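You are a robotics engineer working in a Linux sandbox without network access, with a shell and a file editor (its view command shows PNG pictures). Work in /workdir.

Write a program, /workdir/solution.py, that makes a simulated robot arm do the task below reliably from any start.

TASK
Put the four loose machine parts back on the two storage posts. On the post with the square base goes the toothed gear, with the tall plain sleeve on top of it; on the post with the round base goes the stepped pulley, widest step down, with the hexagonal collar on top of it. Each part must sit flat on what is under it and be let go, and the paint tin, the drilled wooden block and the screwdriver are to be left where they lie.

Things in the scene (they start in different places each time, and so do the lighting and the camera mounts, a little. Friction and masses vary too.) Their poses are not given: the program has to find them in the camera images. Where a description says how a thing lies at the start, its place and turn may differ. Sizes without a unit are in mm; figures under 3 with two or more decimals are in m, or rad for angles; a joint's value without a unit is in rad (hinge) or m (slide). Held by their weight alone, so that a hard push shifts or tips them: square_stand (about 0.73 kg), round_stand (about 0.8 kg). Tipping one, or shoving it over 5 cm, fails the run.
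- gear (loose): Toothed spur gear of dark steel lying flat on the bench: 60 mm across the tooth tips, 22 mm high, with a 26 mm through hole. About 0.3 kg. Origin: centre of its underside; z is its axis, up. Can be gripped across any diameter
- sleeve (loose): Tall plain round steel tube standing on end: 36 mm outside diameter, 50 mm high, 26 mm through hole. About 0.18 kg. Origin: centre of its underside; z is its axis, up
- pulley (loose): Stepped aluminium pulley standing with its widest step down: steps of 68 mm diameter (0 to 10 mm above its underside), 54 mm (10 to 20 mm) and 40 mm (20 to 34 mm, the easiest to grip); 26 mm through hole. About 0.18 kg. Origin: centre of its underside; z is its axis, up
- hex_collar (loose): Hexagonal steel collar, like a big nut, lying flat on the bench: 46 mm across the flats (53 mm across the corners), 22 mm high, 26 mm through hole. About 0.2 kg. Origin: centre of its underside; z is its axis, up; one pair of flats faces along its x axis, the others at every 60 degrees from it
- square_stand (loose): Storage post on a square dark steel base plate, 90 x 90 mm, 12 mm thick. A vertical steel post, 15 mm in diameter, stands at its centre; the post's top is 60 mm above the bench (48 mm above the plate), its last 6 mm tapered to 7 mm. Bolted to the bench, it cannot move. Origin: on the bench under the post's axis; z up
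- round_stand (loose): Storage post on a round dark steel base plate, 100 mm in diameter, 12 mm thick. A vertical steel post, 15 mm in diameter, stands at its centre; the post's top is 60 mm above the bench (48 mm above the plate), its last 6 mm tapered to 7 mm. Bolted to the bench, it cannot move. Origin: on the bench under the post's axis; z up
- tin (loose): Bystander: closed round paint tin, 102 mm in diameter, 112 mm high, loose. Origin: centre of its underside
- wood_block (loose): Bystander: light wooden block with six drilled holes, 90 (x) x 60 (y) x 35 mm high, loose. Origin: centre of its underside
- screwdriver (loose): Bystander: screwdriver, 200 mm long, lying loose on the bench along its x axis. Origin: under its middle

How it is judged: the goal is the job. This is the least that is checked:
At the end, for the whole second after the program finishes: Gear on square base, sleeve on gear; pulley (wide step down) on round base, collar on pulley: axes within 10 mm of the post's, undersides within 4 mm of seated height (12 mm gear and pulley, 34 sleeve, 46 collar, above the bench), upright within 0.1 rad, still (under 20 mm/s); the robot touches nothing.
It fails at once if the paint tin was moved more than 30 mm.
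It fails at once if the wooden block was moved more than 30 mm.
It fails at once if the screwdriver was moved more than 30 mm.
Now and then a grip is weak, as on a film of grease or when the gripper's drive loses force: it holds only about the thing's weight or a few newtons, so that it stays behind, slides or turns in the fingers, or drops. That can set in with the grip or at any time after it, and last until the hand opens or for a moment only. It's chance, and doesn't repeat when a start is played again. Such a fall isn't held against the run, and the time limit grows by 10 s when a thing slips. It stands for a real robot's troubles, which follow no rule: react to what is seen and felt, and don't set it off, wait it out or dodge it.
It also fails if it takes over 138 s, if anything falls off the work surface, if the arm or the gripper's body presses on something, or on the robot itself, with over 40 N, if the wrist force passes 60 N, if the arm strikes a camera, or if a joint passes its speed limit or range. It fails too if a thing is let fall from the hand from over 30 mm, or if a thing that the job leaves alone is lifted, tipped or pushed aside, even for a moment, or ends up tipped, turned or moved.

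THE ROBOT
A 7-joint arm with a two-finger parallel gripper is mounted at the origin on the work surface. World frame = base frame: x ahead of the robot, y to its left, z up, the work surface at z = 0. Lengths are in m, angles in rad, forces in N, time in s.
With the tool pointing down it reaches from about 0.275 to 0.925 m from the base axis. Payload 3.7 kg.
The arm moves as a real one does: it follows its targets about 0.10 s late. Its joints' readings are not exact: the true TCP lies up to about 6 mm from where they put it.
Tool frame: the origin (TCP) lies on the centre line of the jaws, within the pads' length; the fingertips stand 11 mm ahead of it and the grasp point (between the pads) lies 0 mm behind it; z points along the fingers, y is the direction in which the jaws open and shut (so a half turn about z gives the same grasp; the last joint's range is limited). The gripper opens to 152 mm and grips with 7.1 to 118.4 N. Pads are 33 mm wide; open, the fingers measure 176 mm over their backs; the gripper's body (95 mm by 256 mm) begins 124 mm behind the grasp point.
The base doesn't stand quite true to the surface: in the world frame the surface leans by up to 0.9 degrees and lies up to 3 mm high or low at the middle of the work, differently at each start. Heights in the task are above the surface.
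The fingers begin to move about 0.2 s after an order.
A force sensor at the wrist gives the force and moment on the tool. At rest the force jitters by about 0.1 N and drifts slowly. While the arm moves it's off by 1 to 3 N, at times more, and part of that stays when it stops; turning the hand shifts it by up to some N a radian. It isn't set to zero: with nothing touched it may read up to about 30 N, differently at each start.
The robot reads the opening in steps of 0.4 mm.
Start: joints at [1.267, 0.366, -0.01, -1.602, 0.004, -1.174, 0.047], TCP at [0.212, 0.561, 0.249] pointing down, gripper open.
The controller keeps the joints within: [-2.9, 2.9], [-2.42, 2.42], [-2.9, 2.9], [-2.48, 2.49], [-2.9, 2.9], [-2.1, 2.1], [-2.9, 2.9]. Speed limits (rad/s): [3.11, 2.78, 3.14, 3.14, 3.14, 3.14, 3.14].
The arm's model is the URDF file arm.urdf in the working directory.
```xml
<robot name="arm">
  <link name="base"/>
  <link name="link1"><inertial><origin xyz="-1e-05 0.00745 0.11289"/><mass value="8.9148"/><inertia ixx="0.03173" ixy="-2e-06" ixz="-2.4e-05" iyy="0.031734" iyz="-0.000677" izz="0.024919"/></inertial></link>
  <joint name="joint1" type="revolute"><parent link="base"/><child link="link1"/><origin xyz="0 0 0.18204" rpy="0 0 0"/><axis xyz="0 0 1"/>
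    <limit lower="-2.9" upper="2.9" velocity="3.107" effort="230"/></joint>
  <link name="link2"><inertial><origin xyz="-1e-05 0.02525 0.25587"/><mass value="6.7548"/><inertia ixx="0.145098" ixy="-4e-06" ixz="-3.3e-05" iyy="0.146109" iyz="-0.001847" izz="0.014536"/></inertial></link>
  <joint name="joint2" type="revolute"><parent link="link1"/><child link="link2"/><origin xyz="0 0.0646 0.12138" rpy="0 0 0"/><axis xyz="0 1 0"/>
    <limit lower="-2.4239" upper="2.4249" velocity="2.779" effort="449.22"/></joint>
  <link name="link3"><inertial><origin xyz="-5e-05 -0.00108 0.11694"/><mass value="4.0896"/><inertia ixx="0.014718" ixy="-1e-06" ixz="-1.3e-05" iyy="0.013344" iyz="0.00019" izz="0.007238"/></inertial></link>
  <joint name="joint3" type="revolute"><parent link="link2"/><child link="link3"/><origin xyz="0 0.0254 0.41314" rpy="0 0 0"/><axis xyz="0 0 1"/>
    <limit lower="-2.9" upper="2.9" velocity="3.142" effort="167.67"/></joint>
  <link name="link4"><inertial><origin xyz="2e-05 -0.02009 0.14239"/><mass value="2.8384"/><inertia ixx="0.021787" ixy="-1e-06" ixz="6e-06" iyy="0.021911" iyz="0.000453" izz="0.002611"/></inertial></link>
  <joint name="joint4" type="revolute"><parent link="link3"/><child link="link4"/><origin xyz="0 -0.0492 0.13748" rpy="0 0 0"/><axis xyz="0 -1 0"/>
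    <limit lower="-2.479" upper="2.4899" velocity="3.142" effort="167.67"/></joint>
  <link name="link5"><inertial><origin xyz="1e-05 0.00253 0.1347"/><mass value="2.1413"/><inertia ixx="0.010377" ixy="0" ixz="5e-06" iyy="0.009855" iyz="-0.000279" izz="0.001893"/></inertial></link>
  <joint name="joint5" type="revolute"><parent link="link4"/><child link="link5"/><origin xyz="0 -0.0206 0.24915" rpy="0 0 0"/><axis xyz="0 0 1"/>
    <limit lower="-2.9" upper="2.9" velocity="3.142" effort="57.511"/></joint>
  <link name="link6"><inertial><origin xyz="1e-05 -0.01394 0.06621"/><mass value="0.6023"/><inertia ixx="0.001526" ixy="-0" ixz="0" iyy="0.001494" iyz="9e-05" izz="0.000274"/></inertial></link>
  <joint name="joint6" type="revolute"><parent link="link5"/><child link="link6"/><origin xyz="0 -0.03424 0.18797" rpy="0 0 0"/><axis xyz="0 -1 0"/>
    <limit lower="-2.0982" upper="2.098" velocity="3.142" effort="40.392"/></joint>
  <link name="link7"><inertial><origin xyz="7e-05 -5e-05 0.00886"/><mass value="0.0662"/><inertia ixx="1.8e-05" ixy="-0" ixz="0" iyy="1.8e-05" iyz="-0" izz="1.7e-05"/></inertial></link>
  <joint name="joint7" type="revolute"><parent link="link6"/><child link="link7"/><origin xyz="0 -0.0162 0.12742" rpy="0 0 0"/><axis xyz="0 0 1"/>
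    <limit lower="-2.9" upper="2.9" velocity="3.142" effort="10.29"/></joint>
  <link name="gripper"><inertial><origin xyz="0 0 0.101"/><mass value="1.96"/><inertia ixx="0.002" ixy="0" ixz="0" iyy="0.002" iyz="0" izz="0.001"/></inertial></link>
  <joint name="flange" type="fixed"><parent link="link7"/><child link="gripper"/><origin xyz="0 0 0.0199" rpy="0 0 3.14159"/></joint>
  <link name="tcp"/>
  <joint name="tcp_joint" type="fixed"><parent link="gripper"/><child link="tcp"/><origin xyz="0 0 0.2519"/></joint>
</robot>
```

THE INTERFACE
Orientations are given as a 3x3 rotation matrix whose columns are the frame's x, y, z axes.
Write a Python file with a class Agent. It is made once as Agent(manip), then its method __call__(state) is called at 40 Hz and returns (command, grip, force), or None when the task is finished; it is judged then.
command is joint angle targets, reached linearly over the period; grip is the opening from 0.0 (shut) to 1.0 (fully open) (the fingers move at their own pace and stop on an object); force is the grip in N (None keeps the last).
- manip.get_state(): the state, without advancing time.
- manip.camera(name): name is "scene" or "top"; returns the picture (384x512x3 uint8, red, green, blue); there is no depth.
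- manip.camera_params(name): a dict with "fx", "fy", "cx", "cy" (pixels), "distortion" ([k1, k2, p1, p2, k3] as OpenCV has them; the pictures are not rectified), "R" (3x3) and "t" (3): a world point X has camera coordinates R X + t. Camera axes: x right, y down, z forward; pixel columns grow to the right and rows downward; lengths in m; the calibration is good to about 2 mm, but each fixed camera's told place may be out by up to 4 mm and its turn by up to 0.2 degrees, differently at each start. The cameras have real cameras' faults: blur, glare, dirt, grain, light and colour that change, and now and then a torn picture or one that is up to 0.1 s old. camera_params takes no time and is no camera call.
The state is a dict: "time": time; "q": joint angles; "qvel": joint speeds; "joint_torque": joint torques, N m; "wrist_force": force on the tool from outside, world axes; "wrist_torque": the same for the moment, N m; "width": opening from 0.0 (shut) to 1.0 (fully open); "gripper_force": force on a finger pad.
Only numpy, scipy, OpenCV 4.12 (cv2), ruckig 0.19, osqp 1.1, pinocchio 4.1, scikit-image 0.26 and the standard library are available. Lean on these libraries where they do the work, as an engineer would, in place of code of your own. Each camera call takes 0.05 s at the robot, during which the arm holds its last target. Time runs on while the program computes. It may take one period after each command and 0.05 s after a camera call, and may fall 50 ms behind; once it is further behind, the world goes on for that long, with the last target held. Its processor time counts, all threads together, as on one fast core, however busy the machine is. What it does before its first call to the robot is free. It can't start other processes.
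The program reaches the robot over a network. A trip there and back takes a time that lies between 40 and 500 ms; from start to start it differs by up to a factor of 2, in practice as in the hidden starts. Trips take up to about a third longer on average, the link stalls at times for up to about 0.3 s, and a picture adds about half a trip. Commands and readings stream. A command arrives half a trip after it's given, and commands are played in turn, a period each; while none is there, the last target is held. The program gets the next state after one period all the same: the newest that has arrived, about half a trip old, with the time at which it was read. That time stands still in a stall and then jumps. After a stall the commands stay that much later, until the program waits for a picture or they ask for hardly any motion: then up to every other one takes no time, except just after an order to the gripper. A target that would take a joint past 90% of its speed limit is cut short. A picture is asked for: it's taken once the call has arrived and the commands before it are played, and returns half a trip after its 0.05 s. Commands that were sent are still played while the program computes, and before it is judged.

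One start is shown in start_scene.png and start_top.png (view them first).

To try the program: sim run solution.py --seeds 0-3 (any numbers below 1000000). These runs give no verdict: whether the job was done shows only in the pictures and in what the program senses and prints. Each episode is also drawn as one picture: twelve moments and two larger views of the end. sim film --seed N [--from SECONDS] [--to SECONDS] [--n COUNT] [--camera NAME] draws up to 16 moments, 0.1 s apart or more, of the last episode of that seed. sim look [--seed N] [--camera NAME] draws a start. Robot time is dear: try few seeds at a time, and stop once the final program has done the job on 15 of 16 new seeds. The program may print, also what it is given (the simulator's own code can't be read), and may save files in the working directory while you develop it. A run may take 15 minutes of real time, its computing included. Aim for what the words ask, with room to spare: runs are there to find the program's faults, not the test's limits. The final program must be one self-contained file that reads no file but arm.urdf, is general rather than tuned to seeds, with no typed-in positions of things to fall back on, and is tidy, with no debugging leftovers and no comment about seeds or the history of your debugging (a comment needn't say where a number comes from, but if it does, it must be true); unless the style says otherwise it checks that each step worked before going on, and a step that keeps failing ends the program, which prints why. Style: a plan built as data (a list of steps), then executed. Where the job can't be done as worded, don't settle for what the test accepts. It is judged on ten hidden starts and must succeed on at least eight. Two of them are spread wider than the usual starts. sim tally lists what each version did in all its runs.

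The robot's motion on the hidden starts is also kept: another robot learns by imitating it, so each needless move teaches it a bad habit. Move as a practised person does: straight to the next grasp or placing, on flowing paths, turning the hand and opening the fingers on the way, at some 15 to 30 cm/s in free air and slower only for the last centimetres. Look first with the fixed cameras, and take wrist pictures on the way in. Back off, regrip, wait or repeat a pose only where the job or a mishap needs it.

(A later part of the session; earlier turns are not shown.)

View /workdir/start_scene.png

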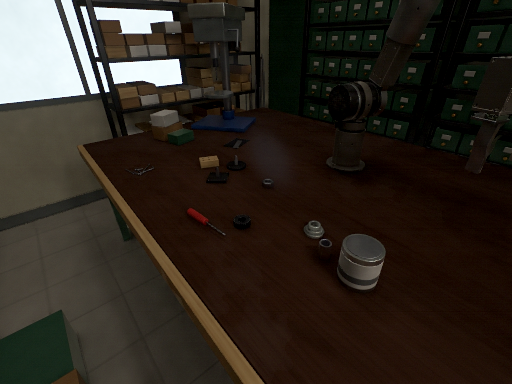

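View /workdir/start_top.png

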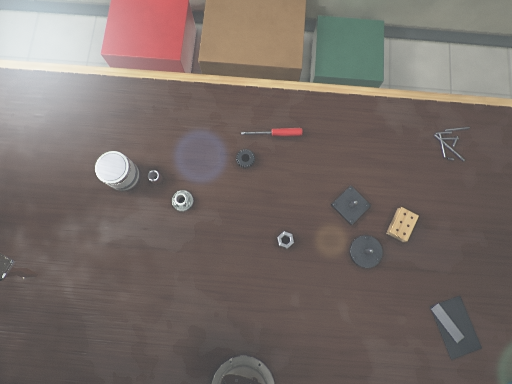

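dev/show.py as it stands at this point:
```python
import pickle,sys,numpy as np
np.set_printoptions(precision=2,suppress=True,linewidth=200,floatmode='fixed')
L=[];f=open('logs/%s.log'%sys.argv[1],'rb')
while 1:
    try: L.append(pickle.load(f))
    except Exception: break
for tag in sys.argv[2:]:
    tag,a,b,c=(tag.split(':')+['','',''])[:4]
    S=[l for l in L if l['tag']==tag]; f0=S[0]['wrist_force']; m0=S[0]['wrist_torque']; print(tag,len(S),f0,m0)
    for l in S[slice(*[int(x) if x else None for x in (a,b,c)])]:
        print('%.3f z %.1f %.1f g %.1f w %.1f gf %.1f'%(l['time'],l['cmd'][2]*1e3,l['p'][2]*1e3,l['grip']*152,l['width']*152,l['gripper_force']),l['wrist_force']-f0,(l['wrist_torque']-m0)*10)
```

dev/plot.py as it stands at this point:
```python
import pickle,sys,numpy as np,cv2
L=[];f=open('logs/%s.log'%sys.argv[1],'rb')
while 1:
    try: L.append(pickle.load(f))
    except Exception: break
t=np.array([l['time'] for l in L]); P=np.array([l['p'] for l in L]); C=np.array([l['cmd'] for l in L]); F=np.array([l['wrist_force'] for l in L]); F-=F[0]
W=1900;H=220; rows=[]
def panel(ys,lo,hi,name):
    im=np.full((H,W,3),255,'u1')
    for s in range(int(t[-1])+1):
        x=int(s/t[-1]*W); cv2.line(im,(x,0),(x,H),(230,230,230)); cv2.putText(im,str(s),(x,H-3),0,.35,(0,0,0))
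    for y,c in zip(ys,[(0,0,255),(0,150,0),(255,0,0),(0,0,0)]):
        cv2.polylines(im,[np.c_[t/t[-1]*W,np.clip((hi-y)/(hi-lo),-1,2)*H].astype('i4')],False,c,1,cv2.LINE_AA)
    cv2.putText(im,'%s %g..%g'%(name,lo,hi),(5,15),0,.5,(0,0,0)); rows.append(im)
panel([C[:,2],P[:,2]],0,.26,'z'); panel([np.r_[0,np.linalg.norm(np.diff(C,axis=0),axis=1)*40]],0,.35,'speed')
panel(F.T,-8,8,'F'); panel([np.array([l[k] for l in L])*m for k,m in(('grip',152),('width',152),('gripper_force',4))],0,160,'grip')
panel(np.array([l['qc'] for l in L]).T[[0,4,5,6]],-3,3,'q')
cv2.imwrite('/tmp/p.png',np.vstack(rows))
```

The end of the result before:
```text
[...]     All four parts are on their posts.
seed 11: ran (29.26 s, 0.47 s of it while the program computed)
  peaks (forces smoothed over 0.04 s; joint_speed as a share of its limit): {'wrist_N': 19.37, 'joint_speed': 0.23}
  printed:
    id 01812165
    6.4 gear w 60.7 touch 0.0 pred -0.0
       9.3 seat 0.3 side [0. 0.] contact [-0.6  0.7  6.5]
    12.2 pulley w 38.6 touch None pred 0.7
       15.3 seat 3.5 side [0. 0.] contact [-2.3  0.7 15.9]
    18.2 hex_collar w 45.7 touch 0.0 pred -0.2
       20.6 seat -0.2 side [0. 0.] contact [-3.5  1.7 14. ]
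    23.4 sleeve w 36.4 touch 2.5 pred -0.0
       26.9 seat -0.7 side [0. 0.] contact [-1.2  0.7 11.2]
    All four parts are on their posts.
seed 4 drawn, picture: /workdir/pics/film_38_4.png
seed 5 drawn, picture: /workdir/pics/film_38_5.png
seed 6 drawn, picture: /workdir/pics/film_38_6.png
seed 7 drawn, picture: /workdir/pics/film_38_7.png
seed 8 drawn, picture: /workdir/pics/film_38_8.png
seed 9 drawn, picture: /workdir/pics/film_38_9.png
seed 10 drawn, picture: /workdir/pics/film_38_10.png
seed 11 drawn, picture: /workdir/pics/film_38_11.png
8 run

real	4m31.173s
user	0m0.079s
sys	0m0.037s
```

View /workdir/pics/film_38_5.png

```bash
cd /workdir; python3 dev/show.py 06131387 'gear place::36:2';  python3 dev/show.py 04292407 'pulley place::34:2' 'gear place::40:2' 'sleeve place:::5'; python3 dev/show.py 03841446 'sleeve place:::5' ;  python3 dev/show.py 02404397 'gear place:::4';python3 dev/show.py 01812165 'pulley close:-10' ; python3 dev/plot.py 04292407
```

View /tmp/p.png

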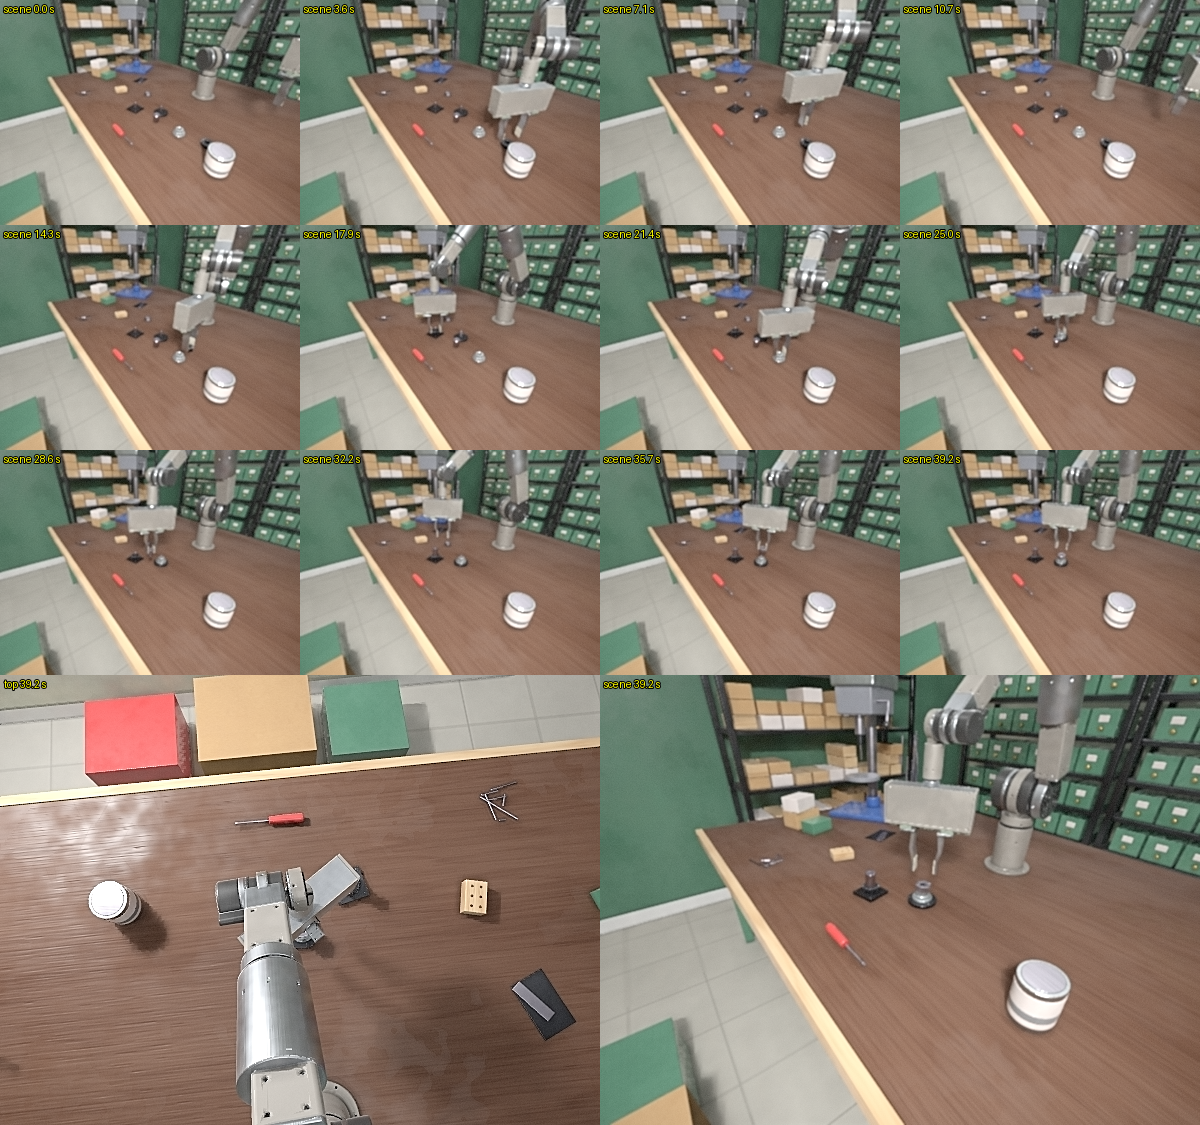

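```text
gear place 204 [ 1.61 -5.75 -2.17] [-0.34 -0.14  0.25]
4.858 z 24.2 23.5 g 0.0 w 59.6 gf 15.9 [0.00 0.00 0.00] [0.00 0.00 0.00]
4.908 z 24.5 23.5 g 0.0 w 59.6 gf 16.0 [-0.26 -0.27  0.16] [-0.14 -0.35 -0.02]
4.958 z 25.7 23.5 g 0.0 w 59.6 gf 16.0 [-0.16 -0.20  0.24] [-0.00 -0.25  0.01]
5.008 z 28.3 23.5 g 0.0 w 59.6 gf 16.0 [-0.17 -0.31  0.48] [ 0.02 -0.24 -0.06]
5.058 z 32.6 23.6 g 0.0 w 59.6 gf 16.0 [-0.16 -0.14  0.40] [-0.12 -0.30  0.00]
5.108 z 38.7 23.6 g 0.0 w 59.6 gf 16.0 [-0.14 -0.20  0.34] [-0.06 -0.39 -0.01]
5.158 z 46.2 23.5 g 0.0 w 59.6 gf 16.0 [-0.11 -0.22  0.25] [-0.06 -0.31  0.03]
5.208 z 54.2 23.6 g 0.0 w 59.6 gf 16.0 [ 0.87  0.37 -2.01] [ 0.82 -2.05 -0.08]
5.258 z 61.1 25.3 g 0.0 w 59.6 gf 16.0 [ 1.13  0.60 -2.49] [ 1.26 -1.97 -0.11]
5.300 z 67.0 28.5 g 0.0 w 59.6 gf 16.0 [ 0.64 -0.45 -3.29] [ 0.40 -1.50  0.01]
5.358 z 72.0 36.1 g 0.0 w 45.7 gf 0.0 [-1.79  0.80 -1.11] [0.22 1.66 0.08]
5.408 z 75.7 45.0 g 0.0 w 23.2 gf 0.0 [-0.07  1.50  0.27] [ 1.35  0.26 -0.12]
5.458 z 78.3 54.3 g 0.0 w 8.2 gf 0.0 [-2.33  2.39 -0.51] [1.81 2.32 0.06]
5.508 z 80.1 63.8 g 0.0 w 3.0 gf 0.0 [-2.74  2.31  1.83] [2.25 2.30 0.00]
5.550 z 81.2 70.9 g 0.0 w 1.1 gf 0.0 [1.12 2.44 2.21] [ 2.81 -0.82 -0.00]
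5.608 z 81.7 77.9 g 0.0 w 0.4 gf 0.0 [0.91 0.30 1.97] [ 0.05 -0.77 -0.19]
13.283 z 24.2 23.8 g 0.0 w 60.7 gf 16.0 [-0.15 -1.08  1.57] [-1.43 -0.62 -0.76]
13.333 z 24.8 23.8 g 0.0 w 60.7 gf 16.0 [-0.01 -1.09  1.57] [-1.45 -0.61 -0.72]
pulley place 155 [ 0.71 -4.86  1.41] [-0.20  0.08  0.00]
5.000 z 36.1 36.0 g 0.0 w 39.4 gf 16.6 [0.00 0.00 0.00] [0.00 0.00 0.00]
5.050 z 36.3 36.0 g 0.0 w 39.4 gf 16.0 [ 0.42  0.52 -0.09] [ 1.27 -0.46  0.01]
5.100 z 37.5 36.1 g 0.0 w 39.4 gf 16.0 [ 0.36  0.73 -0.27] [ 1.46 -0.50 -0.00]
5.150 z 40.1 36.0 g 0.0 w 39.4 gf 16.0 [ 0.49  0.35 -0.30] [ 1.47 -0.46  0.02]
5.200 z 44.4 36.0 g 0.0 w 39.0 gf 15.8 [ 0.64  0.38 -0.48] [ 1.15 -1.07  0.32]
5.250 z 50.6 36.0 g 0.0 w 38.6 gf 16.0 [ 0.68  0.21 -0.52] [ 0.99 -0.98 -0.09]
5.300 z 58.4 36.0 g 0.0 w 38.6 gf 16.0 [ 2.51 -0.09 -1.76] [ 0.80 -4.04  0.01]
5.350 z 67.7 36.8 g 0.0 w 38.6 gf 16.0 [ 1.75 -0.37 -4.75] [ 1.19 -2.69  0.02]
5.400 z 77.9 40.0 g 0.0 w 38.2 gf 15.9 [ 0.46  0.09 -5.59] [ 1.18 -0.91  0.01]
5.450 z 87.2 46.5 g 0.0 w 26.6 gf 0.0 [ 0.10  0.43 -3.76] [ 0.88 -0.57  0.05]
5.500 z 94.1 56.0 g 0.0 w 9.4 gf 0.0 [ 0.74 -0.14 -1.48] [ 0.49 -1.41  0.15]
5.550 z 99.0 66.7 g 0.0 w 3.4 gf 0.0 [ 1.70 -0.99 -0.72] [-0.52 -2.65  0.27]
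5.600 z 102.4 77.1 g 0.0 w 1.1 gf 0.0 [ 2.30 -1.23 -1.07] [-0.66 -2.78  0.06]
5.650 z 104.4 86.2 g 0.0 w 0.4 gf 0.0 [ 0.44 -1.05 -0.51] [-0.02 -1.11 -0.01]
5.700 z 105.2 94.0 g 0.0 w 0.4 gf 0.0 [ 0.65 -0.27 -0.61] [ 1.08 -0.62  0.00]
8.508 z 36.3 35.8 g 0.0 w 38.6 gf 16.0 [ 0.52  0.09 -1.39] [ 0.55 -0.75  0.03]
8.558 z 36.9 35.7 g 0.0 w 38.6 gf 16.0 [ 0.74  0.07 -1.33] [ 0.83 -0.74  0.09]
gear place 155 [ 0.89 -5.78  0.83] [-0.30  0.06  0.01]
16.083 z 20.1 19.9 g 0.0 w 60.3 gf 15.1 [0.00 0.00 0.00] [0.00 0.00 0.00]
16.133 z 20.4 19.9 g 0.0 w 60.3 gf 16.0 [ 0.17  0.60 -0.20] [ 0.13 -0.25 -0.09]
16.183 z 21.5 19.9 g 0.0 w 60.3 gf 16.0 [0.25 0.67 0.33] [ 0.13 -0.28 -0.04]
16.233 z 24.2 19.9 g 0.0 w 60.3 gf 16.0 [0.20 0.52 0.24] [-0.06 -0.18 -0.01]
16.283 z 28.5 19.9 g 0.0 w 59.6 gf 16.0 [ 0.42  1.35 -0.68] [ 1.93 -0.76 -0.03]
16.333 z 34.6 19.9 g 0.0 w 59.6 gf 16.0 [ 0.21  0.94 -0.96] [ 1.00 -0.85  0.06]
16.383 z 42.5 19.9 g 0.0 w 59.6 gf 16.0 [ 0.43  0.89 -0.58] [ 0.72 -0.75 -0.01]
16.433 z 51.7 19.9 g 0.0 w 59.6 gf 16.0 [ 0.19  0.74 -0.64] [ 0.57 -0.62 -0.03]
16.483 z 61.0 19.9 g 0.0 w 59.6 gf 16.0 [ 0.46  0.87 -0.56] [ 0.55 -0.63  0.02]
16.533 z 69.4 19.9 g 0.0 w 59.6 gf 16.0 [ 0.30  0.74 -0.69] [ 0.62 -0.63 -0.06]
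16.583 z 76.8 20.0 g 0.0 w 59.6 gf 16.0 [ 2.59  0.58 -2.88] [ 0.98 -4.65  0.02]
16.633 z 83.4 21.5 g 0.0 w 59.6 gf 16.0 [ 2.11  0.98 -3.72] [ 1.21 -3.10 -0.05]
16.683 z 89.1 25.5 g 0.0 w 59.2 gf 15.8 [ 1.43  1.66 -3.94] [ 1.77 -2.14 -0.00]
16.733 z 93.7 32.7 g 0.0 w 42.0 gf 0.0 [-0.77  1.72 -2.97] [ 2.36  1.13 -0.02]
16.783 z 97.0 42.4 g 0.0 w 19.5 gf 0.0 [ 1.04  0.93 -1.22] [ 1.71 -1.39 -0.04]
16.833 z 99.4 52.8 g 0.0 w 6.7 gf 0.0 [ 2.35  4.76 -0.15] [ 5.32 -3.13 -0.00]
16.883 z 101.0 62.9 g 0.0 w 2.2 gf 0.0 [ 2.98  3.70 -0.04] [ 5.33 -3.11 -0.02]
16.933 z 101.9 72.4 g 0.0 w 0.7 gf 0.0 [0.96 3.58 0.27] [ 4.18 -1.62 -0.09]
20.033 z 20.2 19.7 g 0.0 w 60.0 gf 16.0 [0.80 0.74 0.22] [ 1.05 -1.80 -0.20]
20.083 z 20.5 19.7 g 0.0 w 60.0 gf 16.0 [0.63 0.75 0.32] [ 1.10 -0.96 -0.04]
sleeve place 168 [ 1.28 -5.19  1.59] [-0.11 -0.11 -0.04]
32.183 z 38.5 37.9 g 0.0 w 35.6 gf 16.4 [0.00 0.00 0.00] [0.00 0.00 0.00]
32.308 z 41.0 38.0 g 0.0 w 35.6 gf 16.0 [ 0.24 -0.04  0.17] [-0.62  0.41  0.15]
32.433 z 52.9 38.0 g 0.0 w 35.6 gf 16.0 [ 0.52 -0.87  1.95] [-2.91 -0.42  0.12]
32.558 z 72.2 41.1 g 0.0 w 35.6 gf 16.0 [ 0.23  0.50 -6.44] [-0.17  0.07 -0.00]
32.683 z 90.1 58.1 g 0.0 w 35.6 gf 16.0 [-1.11 -0.49 -4.10] [-0.30  1.73  0.11]
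32.808 z 102.2 82.2 g 0.0 w 35.6 gf 16.0 [ 0.05  2.80 -3.92] [3.90 0.57 0.17]
32.933 z 110.7 101.5 g 0.0 w 35.6 gf 16.0 [ 2.13  2.73 -1.52] [ 2.76 -1.79  0.06]
33.058 z 117.2 111.5 g 0.0 w 35.6 gf 16.0 [ 0.13  0.71 -2.48] [ 0.02  0.77 -0.00]
33.183 z 122.5 118.8 g 0.0 w 35.6 gf 16.0 [ 0.22  0.02 -3.81] [-0.05  0.88  0.12]
33.308 z 127.0 124.4 g 0.0 w 35.6 gf 16.0 [ 0.73 -0.38 -3.83] [-0.04  0.84  0.14]
33.433 z 130.8 129.1 g 0.0 w 35.6 gf 16.0 [ 1.10 -0.13 -3.42] [0.02 0.75 0.04]
33.558 z 134.1 133.1 g 0.0 w 35.6 gf 16.0 [ 0.44 -0.04 -3.63] [0.10 0.80 0.09]
33.683 z 136.9 136.6 g 0.0 w 35.6 gf 16.0 [-0.40  0.55 -3.72] [0.07 0.79 0.07]
33.808 z 139.1 139.6 g 0.0 w 35.6 gf 16.0 [-0.63 -0.16 -1.69] [0.03 0.73 0.10]
33.933 z 140.9 142.1 g 0.0 w 35.6 gf 16.0 [-0.29  0.75 -4.45] [0.04 0.88 0.11]
34.058 z 142.1 144.0 g 0.0 w 35.6 gf 16.0 [ 0.58  0.32 -3.42] [-0.06  0.17  0.03]
34.183 z 142.5 144.4 g 0.0 w 35.6 gf 16.0 [ 0.03 -0.57 -2.89] [-0.04  0.59  0.10]
34.308 z 142.1 144.9 g 0.0 w 35.6 gf 16.0 [-1.25  0.50 -4.51] [0.48 2.11 0.06]
34.433 z 140.2 148.2 g 0.0 w 35.6 gf 16.0 [ 0.24 -0.01 -2.64] [0.11 0.74 0.10]
34.558 z 135.6 147.9 g 0.0 w 35.6 gf 16.0 [-0.10  0.71 -2.62] [0.07 0.94 0.11]
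34.683 z 126.1 144.6 g 0.0 w 35.6 gf 16.0 [ 0.19 -0.85 -2.34] [-0.70  0.66  0.03]
34.808 z 110.6 137.3 g 0.0 w 35.6 gf 16.0 [-1.70 -1.98 -2.12] [-1.88  2.52  0.07]
34.933 z 102.4 122.6 g 0.0 w 35.6 gf 16.0 [-0.69 -1.45 -2.90] [-2.44  2.20  0.04]
35.058 z 98.0 109.2 g 0.0 w 35.6 gf 16.0 [ 1.32 -1.31 -3.73] [-1.58 -0.08 -0.03]
35.183 z 93.6 101.6 g 0.0 w 35.6 gf 16.0 [-0.23 -0.14 -3.28] [0.27 1.11 0.08]
35.308 z 89.3 96.7 g 0.0 w 35.6 gf 16.0 [-0.12  0.10 -3.00] [0.26 0.67 0.14]
35.433 z 84.2 91.6 g 0.0 w 35.6 gf 16.0 [ 0.08 -0.20 -3.28] [0.10 0.76 0.11]
35.558 z 75.5 86.6 g 0.0 w 35.6 gf 9.0 [-0.13  0.16 -2.76] [0.11 0.70 0.04]
35.683 z 71.0 79.1 g 0.0 w 35.6 gf 9.0 [-0.31 -0.00 -2.99] [-0.08  0.51  0.08]
35.808 z 69.4 71.4 g 0.0 w 35.6 gf 9.0 [-0.03  0.30 -4.65] [0.06 0.78 0.07]
35.933 z 67.9 69.2 g 0.0 w 35.6 gf 9.0 [-0.07 -0.12 -3.13] [-0.14  0.77 -0.01]
36.058 z 66.4 68.6 g 0.0 w 35.6 gf 9.0 [-0.19  0.09 -3.45] [0.04 0.62 0.01]
36.183 z 64.9 67.2 g 0.0 w 35.6 gf 9.0 [ 0.21 -0.27 -2.95] [0.06 0.61 0.08]
36.308 z 63.7 65.5 g 0.0 w 35.6 gf 9.0 [-0.28 -0.05 -3.11] [0.04 0.72 0.05]
sleeve place 159 [-5.86 -0.46 -0.90] [-0.02  0.21 -0.07]
27.375 z 38.3 37.7 g 0.0 w 34.9 gf 15.9 [0.00 0.00 0.00] [0.00 0.00 0.00]
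27.500 z 40.8 37.7 g 0.0 w 34.9 gf 16.0 [-0.01  0.01  0.29] [-0.02 -0.01 -0.04]
27.625 z 52.7 37.7 g 0.0 w 34.9 gf 16.0 [0.15 0.12 0.13] [-0.08 -0.10 -0.03]
27.750 z 71.5 37.8 g 0.0 w 34.9 gf 16.0 [ 0.18  0.09 -1.43] [ 0.02 -0.17 -0.00]
27.875 z 88.8 43.6 g 0.0 w 34.9 gf 16.0 [-0.31  0.22 -4.05] [ 0.61 -0.55  0.08]
28.000 z 100.3 62.4 g 0.0 w 34.5 gf 15.9 [-0.50  0.08 -2.38] [ 0.57 -0.66 -0.06]
28.125 z 108.6 83.2 g 0.0 w 34.5 gf 16.0 [-2.06  1.60 -3.49] [1.32 3.15 0.07]
28.250 z 115.0 100.0 g 0.0 w 34.5 gf 16.0 [ 0.68  2.19 -1.49] [ 2.58 -1.27  0.07]
28.375 z 120.3 109.4 g 0.0 w 34.5 gf 16.0 [ 0.11 -0.47 -2.60] [0.09 0.02 0.04]
28.500 z 124.8 116.2 g 0.0 w 34.5 gf 16.0 [-0.39  0.25 -3.60] [ 0.15 -0.10  0.09]
28.625 z 128.7 121.7 g 0.0 w 34.5 gf 16.0 [ 0.10  0.48 -2.39] [ 0.20 -0.04 -0.00]
28.750 z 132.2 126.3 g 0.0 w 34.5 gf 16.0 [ 1.06 -0.36 -2.18] [ 0.22 -0.05  0.01]
28.875 z 135.3 130.4 g 0.0 w 34.5 gf 16.0 [ 0.34  0.77 -2.41] [0.17 0.04 0.03]
29.000 z 138.0 134.0 g 0.0 w 34.5 gf 16.0 [ 0.32  0.75 -3.41] [ 0.22 -0.06  0.03]
29.125 z 140.3 137.2 g 0.0 w 34.5 gf 16.0 [-0.22  0.63 -3.43] [ 0.23  0.05 -0.02]
29.250 z 142.2 140.0 g 0.0 w 34.5 gf 16.0 [-1.50 -0.68 -3.39] [ 0.22  0.02 -0.03]
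29.375 z 143.7 142.4 g 0.0 w 34.5 gf 16.0 [ 0.20 -0.10 -2.56] [ 0.32 -0.01 -0.03]
29.492 z 144.7 143.9 g 0.0 w 34.5 gf 16.0 [ 0.88  0.72 -3.46] [ 0.29 -0.71  0.07]
29.625 z 145.3 144.0 g 0.0 w 34.5 gf 16.0 [-0.61  1.18 -3.29] [0.34 1.05 0.02]
29.750 z 145.0 147.0 g 0.0 w 34.5 gf 16.0 [ 0.07 -0.54 -2.34] [0.29 0.01 0.00]
29.867 z 143.8 149.3 g 0.0 w 34.5 gf 16.0 [ 0.49  0.07 -0.87] [ 0.40 -0.22  0.01]
30.000 z 140.8 149.4 g 0.0 w 34.5 gf 16.0 [ 0.18 -0.52 -1.50] [0.44 0.04 0.07]
30.125 z 134.5 148.6 g 0.0 w 34.5 gf 16.0 [-1.12 -0.18 -2.94] [ 0.42  0.03 -0.00]
30.250 z 121.7 146.4 g 0.0 w 34.5 gf 16.0 [-0.23  0.80 -2.87] [ 0.26 -0.00  0.10]
30.375 z 109.1 141.2 g 0.0 w 34.5 gf 16.0 [ 0.30 -0.18 -2.79] [-1.74 -0.59 -0.03]
30.492 z 103.8 131.1 g 0.0 w 34.5 gf 16.0 [-0.32 -1.10 -1.44] [-2.82  0.53 -0.15]
30.625 z 99.4 115.8 g 0.0 w 34.5 gf 16.0 [ 0.33 -0.52 -3.92] [-0.43 -0.62 -0.03]
30.742 z 95.0 107.8 g 0.0 w 34.5 gf 16.0 [ 0.05  0.44 -2.85] [ 0.33 -0.24 -0.00]
30.867 z 90.6 102.4 g 0.0 w 34.5 gf 16.0 [ 0.21  1.08 -2.63] [ 1.36 -0.80 -0.09]
31.000 z 83.6 97.1 g 0.0 w 34.5 gf 16.0 [-0.56  0.29 -3.13] [ 0.41 -0.19 -0.15]
31.125 z 75.9 92.0 g 0.0 w 34.5 gf 16.0 [ 0.01  0.27 -2.58] [ 0.45 -0.17 -0.03]
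31.242 z 73.7 86.4 g 0.0 w 34.5 gf 9.0 [ 0.01 -0.24 -2.06] [ 0.07 -0.31  0.04]
gear place 125 [-0.78  0.66  4.11] [-0.04  0.08 -0.03]
19.200 z 19.4 19.3 g 0.0 w 60.7 gf 14.3 [0.00 0.00 0.00] [0.00 0.00 0.00]
19.300 z 20.8 19.3 g 0.0 w 60.3 gf 16.0 [0.08 0.12 0.25] [-0.07 -0.02  0.18]
19.400 z 27.8 19.2 g 0.0 w 60.3 gf 16.0 [0.16 0.19 0.07] [-0.07 -0.14  0.16]
19.500 z 41.7 19.3 g 0.0 w 60.3 gf 16.0 [-0.00  0.10  0.13] [-0.07 -0.00  0.09]
19.600 z 59.8 19.2 g 0.0 w 60.3 gf 16.0 [0.04 0.13 0.03] [-0.12 -0.06  0.05]
19.700 z 74.7 22.5 g 0.0 w 60.3 gf 16.0 [ 0.43  1.49 -4.02] [ 0.26 -0.83  0.04]
19.800 z 85.9 35.5 g 0.0 w 60.3 gf 16.0 [-0.69 -0.16 -3.71] [-0.49  0.90  0.15]
19.900 z 94.6 54.7 g 0.0 w 60.3 gf 16.0 [-1.74 -2.31 -2.33] [-3.08  1.92  0.15]
20.000 z 101.7 73.3 g 0.0 w 60.3 gf 16.0 [ 3.43 -0.78 -0.54] [-1.38 -4.02  0.11]
20.100 z 107.8 85.7 g 0.0 w 60.3 gf 16.0 [ 0.83  0.19 -0.85] [ 0.01 -0.21  0.15]
20.200 z 112.9 94.6 g 0.0 w 60.3 gf 16.0 [ 0.00 -0.40 -2.24] [0.19 0.06 0.05]
20.300 z 117.2 101.8 g 0.0 w 60.3 gf 16.0 [ 0.15 -0.67 -0.98] [ 0.23 -0.02  0.14]
20.400 z 120.7 107.8 g 0.0 w 59.6 gf 19.1 [ 0.35 -0.75 -0.22] [ 0.43 -0.19 -0.05]
20.500 z 123.1 112.9 g 0.0 w 59.6 gf 16.0 [-1.20  1.12 -1.77] [ 0.18 -0.08  0.12]
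20.600 z 124.2 117.2 g 0.0 w 59.6 gf 16.0 [ 1.31 -0.18 -1.99] [ 0.22 -0.07  0.05]
20.700 z 123.2 120.7 g 0.0 w 59.6 gf 16.0 [ 0.65  0.01 -2.07] [ 0.21 -0.03  0.20]
20.800 z 118.4 123.2 g 0.0 w 59.6 gf 16.0 [ 0.06  0.00 -2.70] [ 0.27 -0.13  0.14]
20.900 z 107.3 124.3 g 0.0 w 59.6 gf 16.0 [ 0.84  0.69 -1.89] [ 0.40 -0.35  0.06]
21.000 z 94.4 123.3 g 0.0 w 59.6 gf 16.0 [-1.47 -0.79 -1.32] [0.31 1.44 0.09]
21.100 z 87.6 119.8 g 0.0 w 59.6 gf 16.0 [-2.30  2.27 -2.27] [2.23 2.23 0.14]
21.200 z 83.9 112.2 g 0.0 w 59.6 gf 16.0 [-1.00  2.63 -0.81] [3.50 2.07 0.16]
21.300 z 80.4 99.8 g 0.0 w 59.6 gf 16.0 [-0.48  1.32 -3.02] [0.99 0.60 0.14]
21.400 z 76.9 90.2 g 0.0 w 59.6 gf 16.0 [ 0.02  0.13 -3.35] [-0.00  0.20  0.08]
21.500 z 73.4 85.0 g 0.0 w 59.6 gf 16.0 [ 0.07 -0.32 -2.82] [ 0.17 -0.14  0.03]
21.600 z 69.5 81.1 g 0.0 w 59.6 gf 16.0 [-0.41  0.08 -2.43] [ 0.34 -0.11  0.15]
21.700 z 62.9 77.4 g 0.0 w 59.6 gf 16.0 [-0.26  0.42 -2.30] [ 0.48 -0.08  0.11]
21.800 z 54.9 73.5 g 0.0 w 59.6 gf 16.0 [ 0.07  0.05 -2.14] [ 0.24 -0.05  0.11]
21.900 z 46.9 69.3 g 0.0 w 59.6 gf 16.0 [-0.38  0.26 -1.62] [0.21 0.01 0.18]
22.000 z 39.1 62.9 g 0.0 w 59.6 gf 9.0 [ 0.49  0.63 -1.80] [ 0.37 -0.14  0.05]
22.100 z 34.1 54.6 g 0.0 w 59.6 gf 9.0 [-0.91  0.54 -2.47] [0.97 0.47 0.21]
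22.200 z 32.6 46.2 g 0.0 w 59.6 gf 9.0 [ 0.08 -0.43 -2.26] [ 0.34 -0.04  0.21]
22.300 z 31.4 38.4 g 0.0 w 59.6 gf 9.0 [ 0.14 -0.04 -2.81] [ 0.31 -0.24  0.08]
pulley close 32 [-4.46  2.68 -4.01] [-0.01  0.00  0.05]
11.933 z 33.9 33.7 g 33.5 w 52.1 gf 0.0 [ 0.41 -0.25  1.09] [-0.18 -0.11 -0.02]
11.967 z 33.9 33.7 g 0.0 w 50.2 gf 0.0 [ 0.36 -0.29  1.19] [-0.29 -0.12 -0.10]
11.992 z 33.9 33.7 g 0.0 w 48.7 gf 0.0 [ 0.49 -0.24  1.13] [-0.15 -0.08 -0.02]
12.017 z 33.9 33.7 g 0.0 w 47.2 gf 0.0 [ 0.75 -0.34  1.41] [-0.24 -0.29 -0.02]
12.042 z 33.9 33.6 g 0.0 w 45.7 gf 0.0 [ 0.60 -0.13  1.20] [-0.35 -0.30 -0.09]
12.067 z 33.9 33.5 g 0.0 w 44.2 gf 0.0 [ 0.37 -0.14  0.84] [-0.24 -0.13 -0.01]
12.083 z 33.9 33.4 g 0.0 w 43.1 gf 0.0 [ 0.20 -0.26  1.44] [-0.21  0.17  0.05]
12.108 z 33.9 33.4 g 0.0 w 41.6 gf 0.1 [ 0.31 -0.20  1.33] [-0.23 -0.21 -0.03]
12.142 z 33.9 33.3 g 0.0 w 39.7 gf 0.4 [ 0.58 -0.84  1.18] [-1.60 -1.33  0.04]
12.158 z 33.9 33.3 g 0.0 w 38.6 gf 6.7 [-0.30  0.50  2.43] [ 0.24  0.01 -0.07]
```

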